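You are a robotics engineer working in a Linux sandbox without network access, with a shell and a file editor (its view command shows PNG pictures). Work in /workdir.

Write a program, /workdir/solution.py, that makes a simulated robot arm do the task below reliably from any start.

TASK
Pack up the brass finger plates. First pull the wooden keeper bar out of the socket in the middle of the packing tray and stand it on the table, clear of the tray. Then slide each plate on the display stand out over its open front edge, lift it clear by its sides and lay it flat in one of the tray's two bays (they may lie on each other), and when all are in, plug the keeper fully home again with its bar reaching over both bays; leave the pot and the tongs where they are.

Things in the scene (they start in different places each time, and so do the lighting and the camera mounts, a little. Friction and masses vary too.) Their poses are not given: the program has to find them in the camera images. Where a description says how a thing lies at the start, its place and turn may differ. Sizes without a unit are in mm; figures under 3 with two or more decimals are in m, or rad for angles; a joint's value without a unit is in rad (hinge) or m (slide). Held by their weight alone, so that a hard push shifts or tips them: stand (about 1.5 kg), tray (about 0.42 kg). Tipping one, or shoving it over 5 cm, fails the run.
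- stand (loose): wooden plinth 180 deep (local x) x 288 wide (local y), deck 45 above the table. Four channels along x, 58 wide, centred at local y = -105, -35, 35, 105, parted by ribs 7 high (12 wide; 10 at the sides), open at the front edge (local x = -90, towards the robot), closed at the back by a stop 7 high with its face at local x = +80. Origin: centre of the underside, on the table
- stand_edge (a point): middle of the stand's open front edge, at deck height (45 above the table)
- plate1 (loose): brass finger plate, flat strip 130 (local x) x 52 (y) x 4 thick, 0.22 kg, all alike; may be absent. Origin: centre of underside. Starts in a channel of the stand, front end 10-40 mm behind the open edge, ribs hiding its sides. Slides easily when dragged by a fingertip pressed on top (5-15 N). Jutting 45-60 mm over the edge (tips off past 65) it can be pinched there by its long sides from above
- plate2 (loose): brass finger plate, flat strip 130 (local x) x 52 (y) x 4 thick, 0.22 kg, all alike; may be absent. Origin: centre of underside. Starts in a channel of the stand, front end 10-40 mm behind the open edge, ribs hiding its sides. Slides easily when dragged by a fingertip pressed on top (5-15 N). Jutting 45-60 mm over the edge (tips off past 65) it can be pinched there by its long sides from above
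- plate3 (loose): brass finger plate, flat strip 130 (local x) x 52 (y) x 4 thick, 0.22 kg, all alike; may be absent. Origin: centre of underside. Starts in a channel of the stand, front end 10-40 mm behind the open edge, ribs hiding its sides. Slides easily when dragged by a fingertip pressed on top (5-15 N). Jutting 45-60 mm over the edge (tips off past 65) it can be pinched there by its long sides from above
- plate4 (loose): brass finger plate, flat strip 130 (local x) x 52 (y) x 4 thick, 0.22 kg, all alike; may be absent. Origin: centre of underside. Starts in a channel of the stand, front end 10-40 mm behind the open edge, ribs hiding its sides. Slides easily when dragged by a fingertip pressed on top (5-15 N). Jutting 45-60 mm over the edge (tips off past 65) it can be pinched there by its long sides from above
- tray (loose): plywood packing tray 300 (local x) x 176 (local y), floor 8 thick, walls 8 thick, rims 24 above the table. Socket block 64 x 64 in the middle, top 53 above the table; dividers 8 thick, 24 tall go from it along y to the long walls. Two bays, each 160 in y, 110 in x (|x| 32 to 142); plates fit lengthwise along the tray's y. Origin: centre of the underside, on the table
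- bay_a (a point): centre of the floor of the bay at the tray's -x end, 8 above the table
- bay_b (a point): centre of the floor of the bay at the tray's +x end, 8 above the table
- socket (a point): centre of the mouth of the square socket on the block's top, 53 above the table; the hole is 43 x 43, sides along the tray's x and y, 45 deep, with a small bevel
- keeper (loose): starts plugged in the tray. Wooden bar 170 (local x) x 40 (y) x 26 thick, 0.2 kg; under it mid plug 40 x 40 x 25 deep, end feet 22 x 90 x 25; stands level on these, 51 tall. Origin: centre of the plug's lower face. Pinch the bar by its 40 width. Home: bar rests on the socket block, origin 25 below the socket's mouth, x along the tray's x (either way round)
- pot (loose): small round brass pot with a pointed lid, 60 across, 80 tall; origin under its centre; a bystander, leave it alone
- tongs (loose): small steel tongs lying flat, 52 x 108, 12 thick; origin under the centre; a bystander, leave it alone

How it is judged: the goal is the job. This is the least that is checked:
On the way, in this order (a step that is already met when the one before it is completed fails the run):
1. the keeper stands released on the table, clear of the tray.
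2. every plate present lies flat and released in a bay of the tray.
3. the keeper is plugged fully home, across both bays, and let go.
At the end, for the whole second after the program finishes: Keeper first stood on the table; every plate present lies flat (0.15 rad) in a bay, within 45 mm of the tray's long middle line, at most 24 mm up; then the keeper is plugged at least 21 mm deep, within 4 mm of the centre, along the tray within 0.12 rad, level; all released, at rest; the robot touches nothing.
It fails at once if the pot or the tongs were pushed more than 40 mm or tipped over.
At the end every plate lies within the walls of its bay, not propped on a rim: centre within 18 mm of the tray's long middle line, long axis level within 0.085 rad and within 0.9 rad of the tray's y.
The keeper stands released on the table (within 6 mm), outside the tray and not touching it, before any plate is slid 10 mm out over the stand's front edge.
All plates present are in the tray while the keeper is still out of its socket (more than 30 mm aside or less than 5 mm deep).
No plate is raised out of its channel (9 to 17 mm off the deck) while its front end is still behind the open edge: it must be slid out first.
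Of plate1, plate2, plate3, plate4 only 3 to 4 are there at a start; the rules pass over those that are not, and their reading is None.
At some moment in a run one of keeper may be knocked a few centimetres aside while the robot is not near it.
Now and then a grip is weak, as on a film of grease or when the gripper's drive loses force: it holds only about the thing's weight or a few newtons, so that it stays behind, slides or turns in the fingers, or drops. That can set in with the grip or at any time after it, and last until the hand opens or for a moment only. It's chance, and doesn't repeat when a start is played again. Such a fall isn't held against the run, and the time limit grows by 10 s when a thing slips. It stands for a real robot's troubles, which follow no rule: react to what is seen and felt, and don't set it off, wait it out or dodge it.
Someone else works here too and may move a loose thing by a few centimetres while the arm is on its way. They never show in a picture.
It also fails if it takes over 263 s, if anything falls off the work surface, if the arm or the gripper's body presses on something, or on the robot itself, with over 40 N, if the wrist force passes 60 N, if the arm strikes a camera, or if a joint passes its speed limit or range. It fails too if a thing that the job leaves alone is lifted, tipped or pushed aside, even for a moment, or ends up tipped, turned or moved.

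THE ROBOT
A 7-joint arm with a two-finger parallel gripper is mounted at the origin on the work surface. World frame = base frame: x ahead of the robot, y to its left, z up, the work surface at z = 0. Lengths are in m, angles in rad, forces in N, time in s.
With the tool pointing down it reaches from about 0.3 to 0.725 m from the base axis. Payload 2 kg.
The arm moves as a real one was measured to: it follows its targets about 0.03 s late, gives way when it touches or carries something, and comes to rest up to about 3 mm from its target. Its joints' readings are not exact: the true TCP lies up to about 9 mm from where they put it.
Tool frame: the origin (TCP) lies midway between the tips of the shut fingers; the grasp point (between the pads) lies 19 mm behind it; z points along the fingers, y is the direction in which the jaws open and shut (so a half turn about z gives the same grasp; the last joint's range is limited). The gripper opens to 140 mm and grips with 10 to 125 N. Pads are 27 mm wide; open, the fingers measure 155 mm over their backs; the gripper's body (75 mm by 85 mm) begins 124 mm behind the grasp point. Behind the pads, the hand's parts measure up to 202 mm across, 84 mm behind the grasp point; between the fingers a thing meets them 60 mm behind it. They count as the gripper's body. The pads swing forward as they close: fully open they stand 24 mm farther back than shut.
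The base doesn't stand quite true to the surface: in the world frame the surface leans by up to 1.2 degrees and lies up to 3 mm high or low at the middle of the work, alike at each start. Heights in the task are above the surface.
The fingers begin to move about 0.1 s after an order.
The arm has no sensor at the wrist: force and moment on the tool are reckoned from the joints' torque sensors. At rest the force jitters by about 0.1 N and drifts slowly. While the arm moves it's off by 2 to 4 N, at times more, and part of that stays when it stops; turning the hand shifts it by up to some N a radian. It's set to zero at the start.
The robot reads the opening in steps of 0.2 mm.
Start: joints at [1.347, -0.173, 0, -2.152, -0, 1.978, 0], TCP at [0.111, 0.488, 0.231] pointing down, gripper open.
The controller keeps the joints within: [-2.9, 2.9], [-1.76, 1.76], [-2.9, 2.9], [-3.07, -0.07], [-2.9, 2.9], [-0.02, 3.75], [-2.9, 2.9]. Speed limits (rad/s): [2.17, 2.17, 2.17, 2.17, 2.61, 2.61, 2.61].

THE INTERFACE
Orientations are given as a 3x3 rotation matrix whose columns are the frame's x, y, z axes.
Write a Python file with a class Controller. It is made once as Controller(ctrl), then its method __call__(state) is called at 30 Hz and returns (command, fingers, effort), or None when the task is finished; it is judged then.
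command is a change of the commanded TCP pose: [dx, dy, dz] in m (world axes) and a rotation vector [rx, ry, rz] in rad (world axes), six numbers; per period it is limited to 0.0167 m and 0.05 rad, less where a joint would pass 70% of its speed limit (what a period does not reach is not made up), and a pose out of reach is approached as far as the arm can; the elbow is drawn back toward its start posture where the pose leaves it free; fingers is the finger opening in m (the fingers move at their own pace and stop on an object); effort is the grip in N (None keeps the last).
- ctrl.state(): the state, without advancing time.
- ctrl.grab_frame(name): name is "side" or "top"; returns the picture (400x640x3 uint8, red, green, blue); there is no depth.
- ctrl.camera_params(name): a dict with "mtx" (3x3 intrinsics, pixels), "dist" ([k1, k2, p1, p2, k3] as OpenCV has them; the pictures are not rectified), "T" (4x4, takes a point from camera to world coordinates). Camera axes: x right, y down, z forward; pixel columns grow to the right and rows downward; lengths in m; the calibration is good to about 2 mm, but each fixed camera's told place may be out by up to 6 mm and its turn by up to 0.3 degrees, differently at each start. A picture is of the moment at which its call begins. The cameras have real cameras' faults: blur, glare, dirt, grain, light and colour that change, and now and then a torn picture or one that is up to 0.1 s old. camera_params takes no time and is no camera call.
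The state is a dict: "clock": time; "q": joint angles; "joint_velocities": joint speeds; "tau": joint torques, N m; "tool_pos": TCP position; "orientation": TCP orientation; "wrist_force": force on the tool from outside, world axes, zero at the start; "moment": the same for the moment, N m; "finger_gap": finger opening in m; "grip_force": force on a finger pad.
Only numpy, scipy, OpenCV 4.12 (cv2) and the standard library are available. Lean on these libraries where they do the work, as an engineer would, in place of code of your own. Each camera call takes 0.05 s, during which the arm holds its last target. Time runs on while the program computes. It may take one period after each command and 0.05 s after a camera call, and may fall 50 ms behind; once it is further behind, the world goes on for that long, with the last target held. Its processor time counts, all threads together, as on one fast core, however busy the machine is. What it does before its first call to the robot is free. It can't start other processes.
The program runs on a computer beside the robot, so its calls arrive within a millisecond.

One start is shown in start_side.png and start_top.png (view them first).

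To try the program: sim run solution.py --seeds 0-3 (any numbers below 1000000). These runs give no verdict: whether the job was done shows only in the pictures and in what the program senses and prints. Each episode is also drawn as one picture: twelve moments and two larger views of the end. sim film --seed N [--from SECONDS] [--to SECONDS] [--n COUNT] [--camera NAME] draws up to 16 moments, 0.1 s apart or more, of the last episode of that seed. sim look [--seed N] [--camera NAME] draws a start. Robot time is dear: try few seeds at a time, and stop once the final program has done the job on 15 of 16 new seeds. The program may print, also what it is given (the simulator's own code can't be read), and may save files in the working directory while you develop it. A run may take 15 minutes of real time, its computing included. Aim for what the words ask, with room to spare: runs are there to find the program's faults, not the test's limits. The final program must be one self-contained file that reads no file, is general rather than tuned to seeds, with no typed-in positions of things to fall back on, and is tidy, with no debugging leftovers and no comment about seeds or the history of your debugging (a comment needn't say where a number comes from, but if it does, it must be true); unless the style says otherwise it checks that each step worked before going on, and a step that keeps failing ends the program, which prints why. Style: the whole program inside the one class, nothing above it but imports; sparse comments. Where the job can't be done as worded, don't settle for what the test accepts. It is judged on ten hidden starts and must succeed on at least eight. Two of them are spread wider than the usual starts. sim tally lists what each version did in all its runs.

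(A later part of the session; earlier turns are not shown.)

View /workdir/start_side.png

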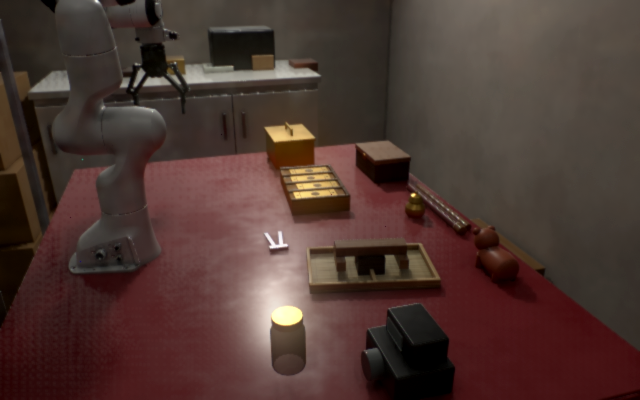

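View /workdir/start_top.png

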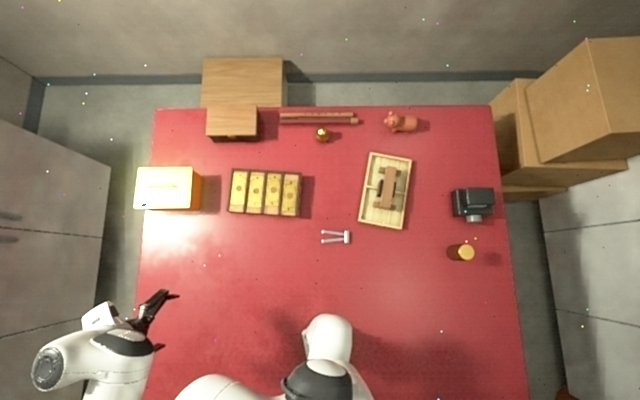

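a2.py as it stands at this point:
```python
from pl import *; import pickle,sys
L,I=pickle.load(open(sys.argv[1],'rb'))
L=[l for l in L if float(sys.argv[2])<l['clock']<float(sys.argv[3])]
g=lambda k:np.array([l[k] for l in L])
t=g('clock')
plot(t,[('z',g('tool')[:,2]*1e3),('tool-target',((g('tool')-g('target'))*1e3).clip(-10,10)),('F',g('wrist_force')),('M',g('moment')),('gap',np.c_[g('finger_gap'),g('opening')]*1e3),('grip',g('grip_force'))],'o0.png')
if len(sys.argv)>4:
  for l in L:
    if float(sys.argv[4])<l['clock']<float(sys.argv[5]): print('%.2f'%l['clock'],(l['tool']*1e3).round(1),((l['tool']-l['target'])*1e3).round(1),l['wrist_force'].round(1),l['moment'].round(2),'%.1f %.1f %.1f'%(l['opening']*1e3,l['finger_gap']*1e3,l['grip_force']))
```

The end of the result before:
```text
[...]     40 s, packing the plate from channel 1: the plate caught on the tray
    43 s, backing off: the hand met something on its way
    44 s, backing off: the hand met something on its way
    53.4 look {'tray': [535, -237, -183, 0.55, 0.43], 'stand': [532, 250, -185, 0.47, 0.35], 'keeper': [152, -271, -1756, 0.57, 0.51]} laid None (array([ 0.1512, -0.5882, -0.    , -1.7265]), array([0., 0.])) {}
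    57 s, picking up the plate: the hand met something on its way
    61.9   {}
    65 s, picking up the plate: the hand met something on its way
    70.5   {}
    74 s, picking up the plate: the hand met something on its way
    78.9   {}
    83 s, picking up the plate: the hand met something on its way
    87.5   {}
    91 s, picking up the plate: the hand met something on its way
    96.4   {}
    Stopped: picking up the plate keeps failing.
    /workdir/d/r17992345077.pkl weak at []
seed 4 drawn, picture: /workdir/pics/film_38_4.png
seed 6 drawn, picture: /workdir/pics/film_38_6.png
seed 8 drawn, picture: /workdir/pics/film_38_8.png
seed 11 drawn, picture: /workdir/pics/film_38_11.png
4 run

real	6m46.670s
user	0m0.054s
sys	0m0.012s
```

```bash
cd /workdir; python3 a2.py d/r17992346944.pkl 35 54 39.8 41.2
```

View /workdir/pics/film_38_4.png

```text
39.97 [ 361.8  176.    69.9 1363.1] [0.1 0.8 2.3 0. ] [-0.8  0.2 -3. ] [-0.01 -0.09 -0.06] 0.0 47.7 70.6
40.00 [ 361.8  175.9   69.7 1363.4] [-0.   0.7  5.   0.3] [-0.8  0.2 -2.3] [-0.03 -0.06 -0.06] 0.0 47.7 70.6
40.03 [ 361.7  175.9   69.  1363.3] [-0.1  0.6  8.   0.2] [-0.3  0.1 -1.5] [-0.04 -0.05 -0.01] 0.0 47.7 70.6
40.07 [ 361.7  175.9   67.4 1363.3] [-0.1  0.6 10.7  0.2] [ 0.4  0.3 -0.7] [-0.03 -0.07  0.  ] 0.0 47.7 70.6
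40.10 [ 361.6  175.9   64.5 1363.2] [-0.2  0.7 12.5  0.1] [ 0.2 -0.4 -0.3] [-0.03 -0.07  0.02] 0.0 47.7 70.6
40.13 [ 361.4  175.9   60.3 1363.2] [-0.4  0.7 12.9  0.1] [ 0.9  0.5 -0. ] [-0.05 -0.04  0.02] 0.0 47.7 70.6
40.17 [ 361.1  175.9   55.  1363.3] [-0.7  0.7 12.   0.2] [ 1.3  0.3 -0.1] [-0.1   0.01  0.07] 0.0 47.7 70.6
40.20 [ 360.8  175.8   49.  1363.3] [-1.   0.6  9.7  0.2] [-0.   1.  -2.4] [-0.04 -0.03 -0.05] 0.0 47.7 70.6
40.23 [ 360.6  175.8   43.  1363.4] [-1.2  0.5  6.6  0.3] [ 0.8  0.6 -2.3] [-0.13  0.06  0.02] 0.0 47.7 70.6
40.27 [ 360.5  175.7   37.5 1363.4] [-1.3  0.5  2.9  0.3] [ 0.6  1.1 -3.1] [-0.15  0.08 -0.02] 0.0 47.7 70.6
40.30 [ 360.7  175.6   33.2 1363.3] [-1.1  0.4 -0.8  0.2] [ 1.1  0.5 -5.2] [-0.09 -0.01  0.06] 0.0 47.7 70.5
40.33 [ 361.1  175.7   30.4 1363.4] [-0.7  0.4 -3.6  0.3] [ 0.5  0.5 -5.5] [-0.11 -0.    0.02] 0.0 47.7 70.5
40.37 [ 361.6  175.7   29.3 1363.2] [-0.2  0.4 -4.7  0.1] [ 1.1  0.9 -4.5] [-0.1  -0.07 -0.02] 0.0 47.7 70.5
40.40 [ 362.2  175.7   29.5 1363.1] [ 0.4  0.5 -4.5 -0. ] [ 0.2  0.6 -4. ] [-0.15  0.07 -0.04] 0.0 47.7 70.6
40.43 [ 362.9  175.9   30.7 1363.1] [ 1.1  0.7 -2.5  0. ] [ 0.3  0.8 -3. ] [-0.1  -0.04 -0.05] 0.0 47.7 70.6
40.47 [ 363.5  176.3   32.  1363.3] [ 1.7  1.  -0.3  0.2] [ 1.   1.3 -1.9] [-0.08 -0.1  -0.05] 0.0 47.7 70.6
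40.50 [ 363.8  176.6   33.1 1363.3] [2.  1.3 1.6 0.2] [ 0.4  1.  -1.6] [-0.02 -0.13 -0.07] 0.0 47.7 70.6
40.53 [ 363.6  176.8   33.4 1363.4] [1.8 1.6 1.8 0.3] [ 0.8  1.8 -0.9] [-0.03 -0.07 -0.09] 0.0 47.7 70.6
40.57 [ 363.2  176.9   33.2 1363.5] [1.4 1.6 1.3 0.3] [ 1.1  1.9 -2. ] [-0.01 -0.06 -0.05] 0.0 47.7 70.6
40.60 [ 362.6  176.7   32.6 1363.4] [0.8 1.5 0.4 0.3] [ 0.5  1.5 -2.5] [-0.05 -0.   -0.05] 0.0 47.7 70.6
40.63 [ 362.1  176.5   32.1 1363.5] [ 0.4  1.3 -0.7  0.3] [ 0.1  1.1 -2.8] [-0.07  0.04 -0.03] 0.0 47.7 70.6
40.67 [ 362.   176.3   31.9 1363.4] [ 0.2  1.1 -1.6  0.3] [ 0.1  1.2 -3.1] [-0.1   0.07 -0.05] 0.0 47.7 70.6
40.70 [ 362.2  176.2   32.  1363.2] [ 0.4  1.  -2.4  0.1] [ 0.5  1.2 -2.8] [-0.05 -0.08 -0.06] 0.0 47.7 70.6
40.73 [ 362.5  176.2   32.3 1363.1] [ 0.7  0.9 -3.1 -0.1] [ 0.5  1.7 -3.1] [-0.07 -0.05 -0.06] 0.0 47.7 70.6
40.77 [ 362.9  176.2   32.8 1363. ] [ 1.1  1.  -3.7 -0.1] [ 0.9  1.4 -3.3] [-0.06 -0.07 -0.05] 0.0 47.7 70.6
40.80 [ 363.2  176.3   33.6 1363. ] [ 1.4  1.  -4.2 -0.1] [ 1.   1.1 -3.7] [-0.03 -0.11 -0.03] 0.0 47.7 70.6
40.83 [ 363.3  176.3   34.6 1363.2] [ 1.5  1.1 -4.6  0.1] [ 0.4  0.9 -3.2] [-0.07 -0.06 -0.05] 0.0 47.7 70.6
40.87 [ 363.2  176.4   35.9 1363.3] [ 1.4  1.1 -4.8  0.2] [ 1.3  1.  -2.3] [-0.11  0.01  0.01] 0.0 47.7 70.6
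40.90 [ 363.2  176.4   37.5 1363.4] [ 1.4  1.2 -4.8  0.3] [ 1.1  1.2 -1.6] [-0.14  0.04 -0.  ] 0.0 47.7 70.6
40.93 [ 363.1  176.5   39.3 1363.4] [ 1.4  1.2 -4.8  0.3] [ 1.1  0.4 -2.8] [-0.07 -0.02  0.03] 0.0 47.7 70.6
40.97 [ 363.1  176.5   41.2 1363.5] [ 1.3  1.3 -4.8  0.4] [ 2.   0.8 -2.9] [-0.04 -0.04  0.07] 0.0 47.7 70.6
41.00 [ 363.2  176.5   43.2 1363.5] [ 1.4  1.3 -4.8  0.4] [ 1.2  1.1 -3.1] [-0.02 -0.07  0.01] 0.0 47.7 70.6
41.03 [ 363.2  176.5   45.2 1363.4] [ 1.4  1.3 -4.8  0.3] [-0.   1.4 -3. ] [-0.03 -0.05 -0.07] 0.0 47.7 70.6
41.07 [ 363.2  176.5   47.2 1363.3] [ 1.4  1.3 -4.9  0.2] [-0.2  2.  -2.3] [-0.06 -0.03 -0.14] 0.0 47.7 70.6
41.10 [ 363.2  176.5   49.2 1363.1] [ 1.4  1.2 -5.1  0. ] [-0.2  1.6 -2.4] [-0.06 -0.03 -0.12] 0.0 47.7 70.6
41.13 [ 363.2  176.5   51.2 1363.1] [ 1.4  1.2 -5.3 -0. ] [-0.5  1.6 -1.8] [-0.12  0.03 -0.13] 0.0 47.7 70.6
41.17 [ 363.2  176.5   53.3 1363.1] [ 1.4  1.2 -5.4 -0.1] [ 0.   1.1 -1.8] [-0.12  0.02 -0.07] 0.0 47.7 70.6
```

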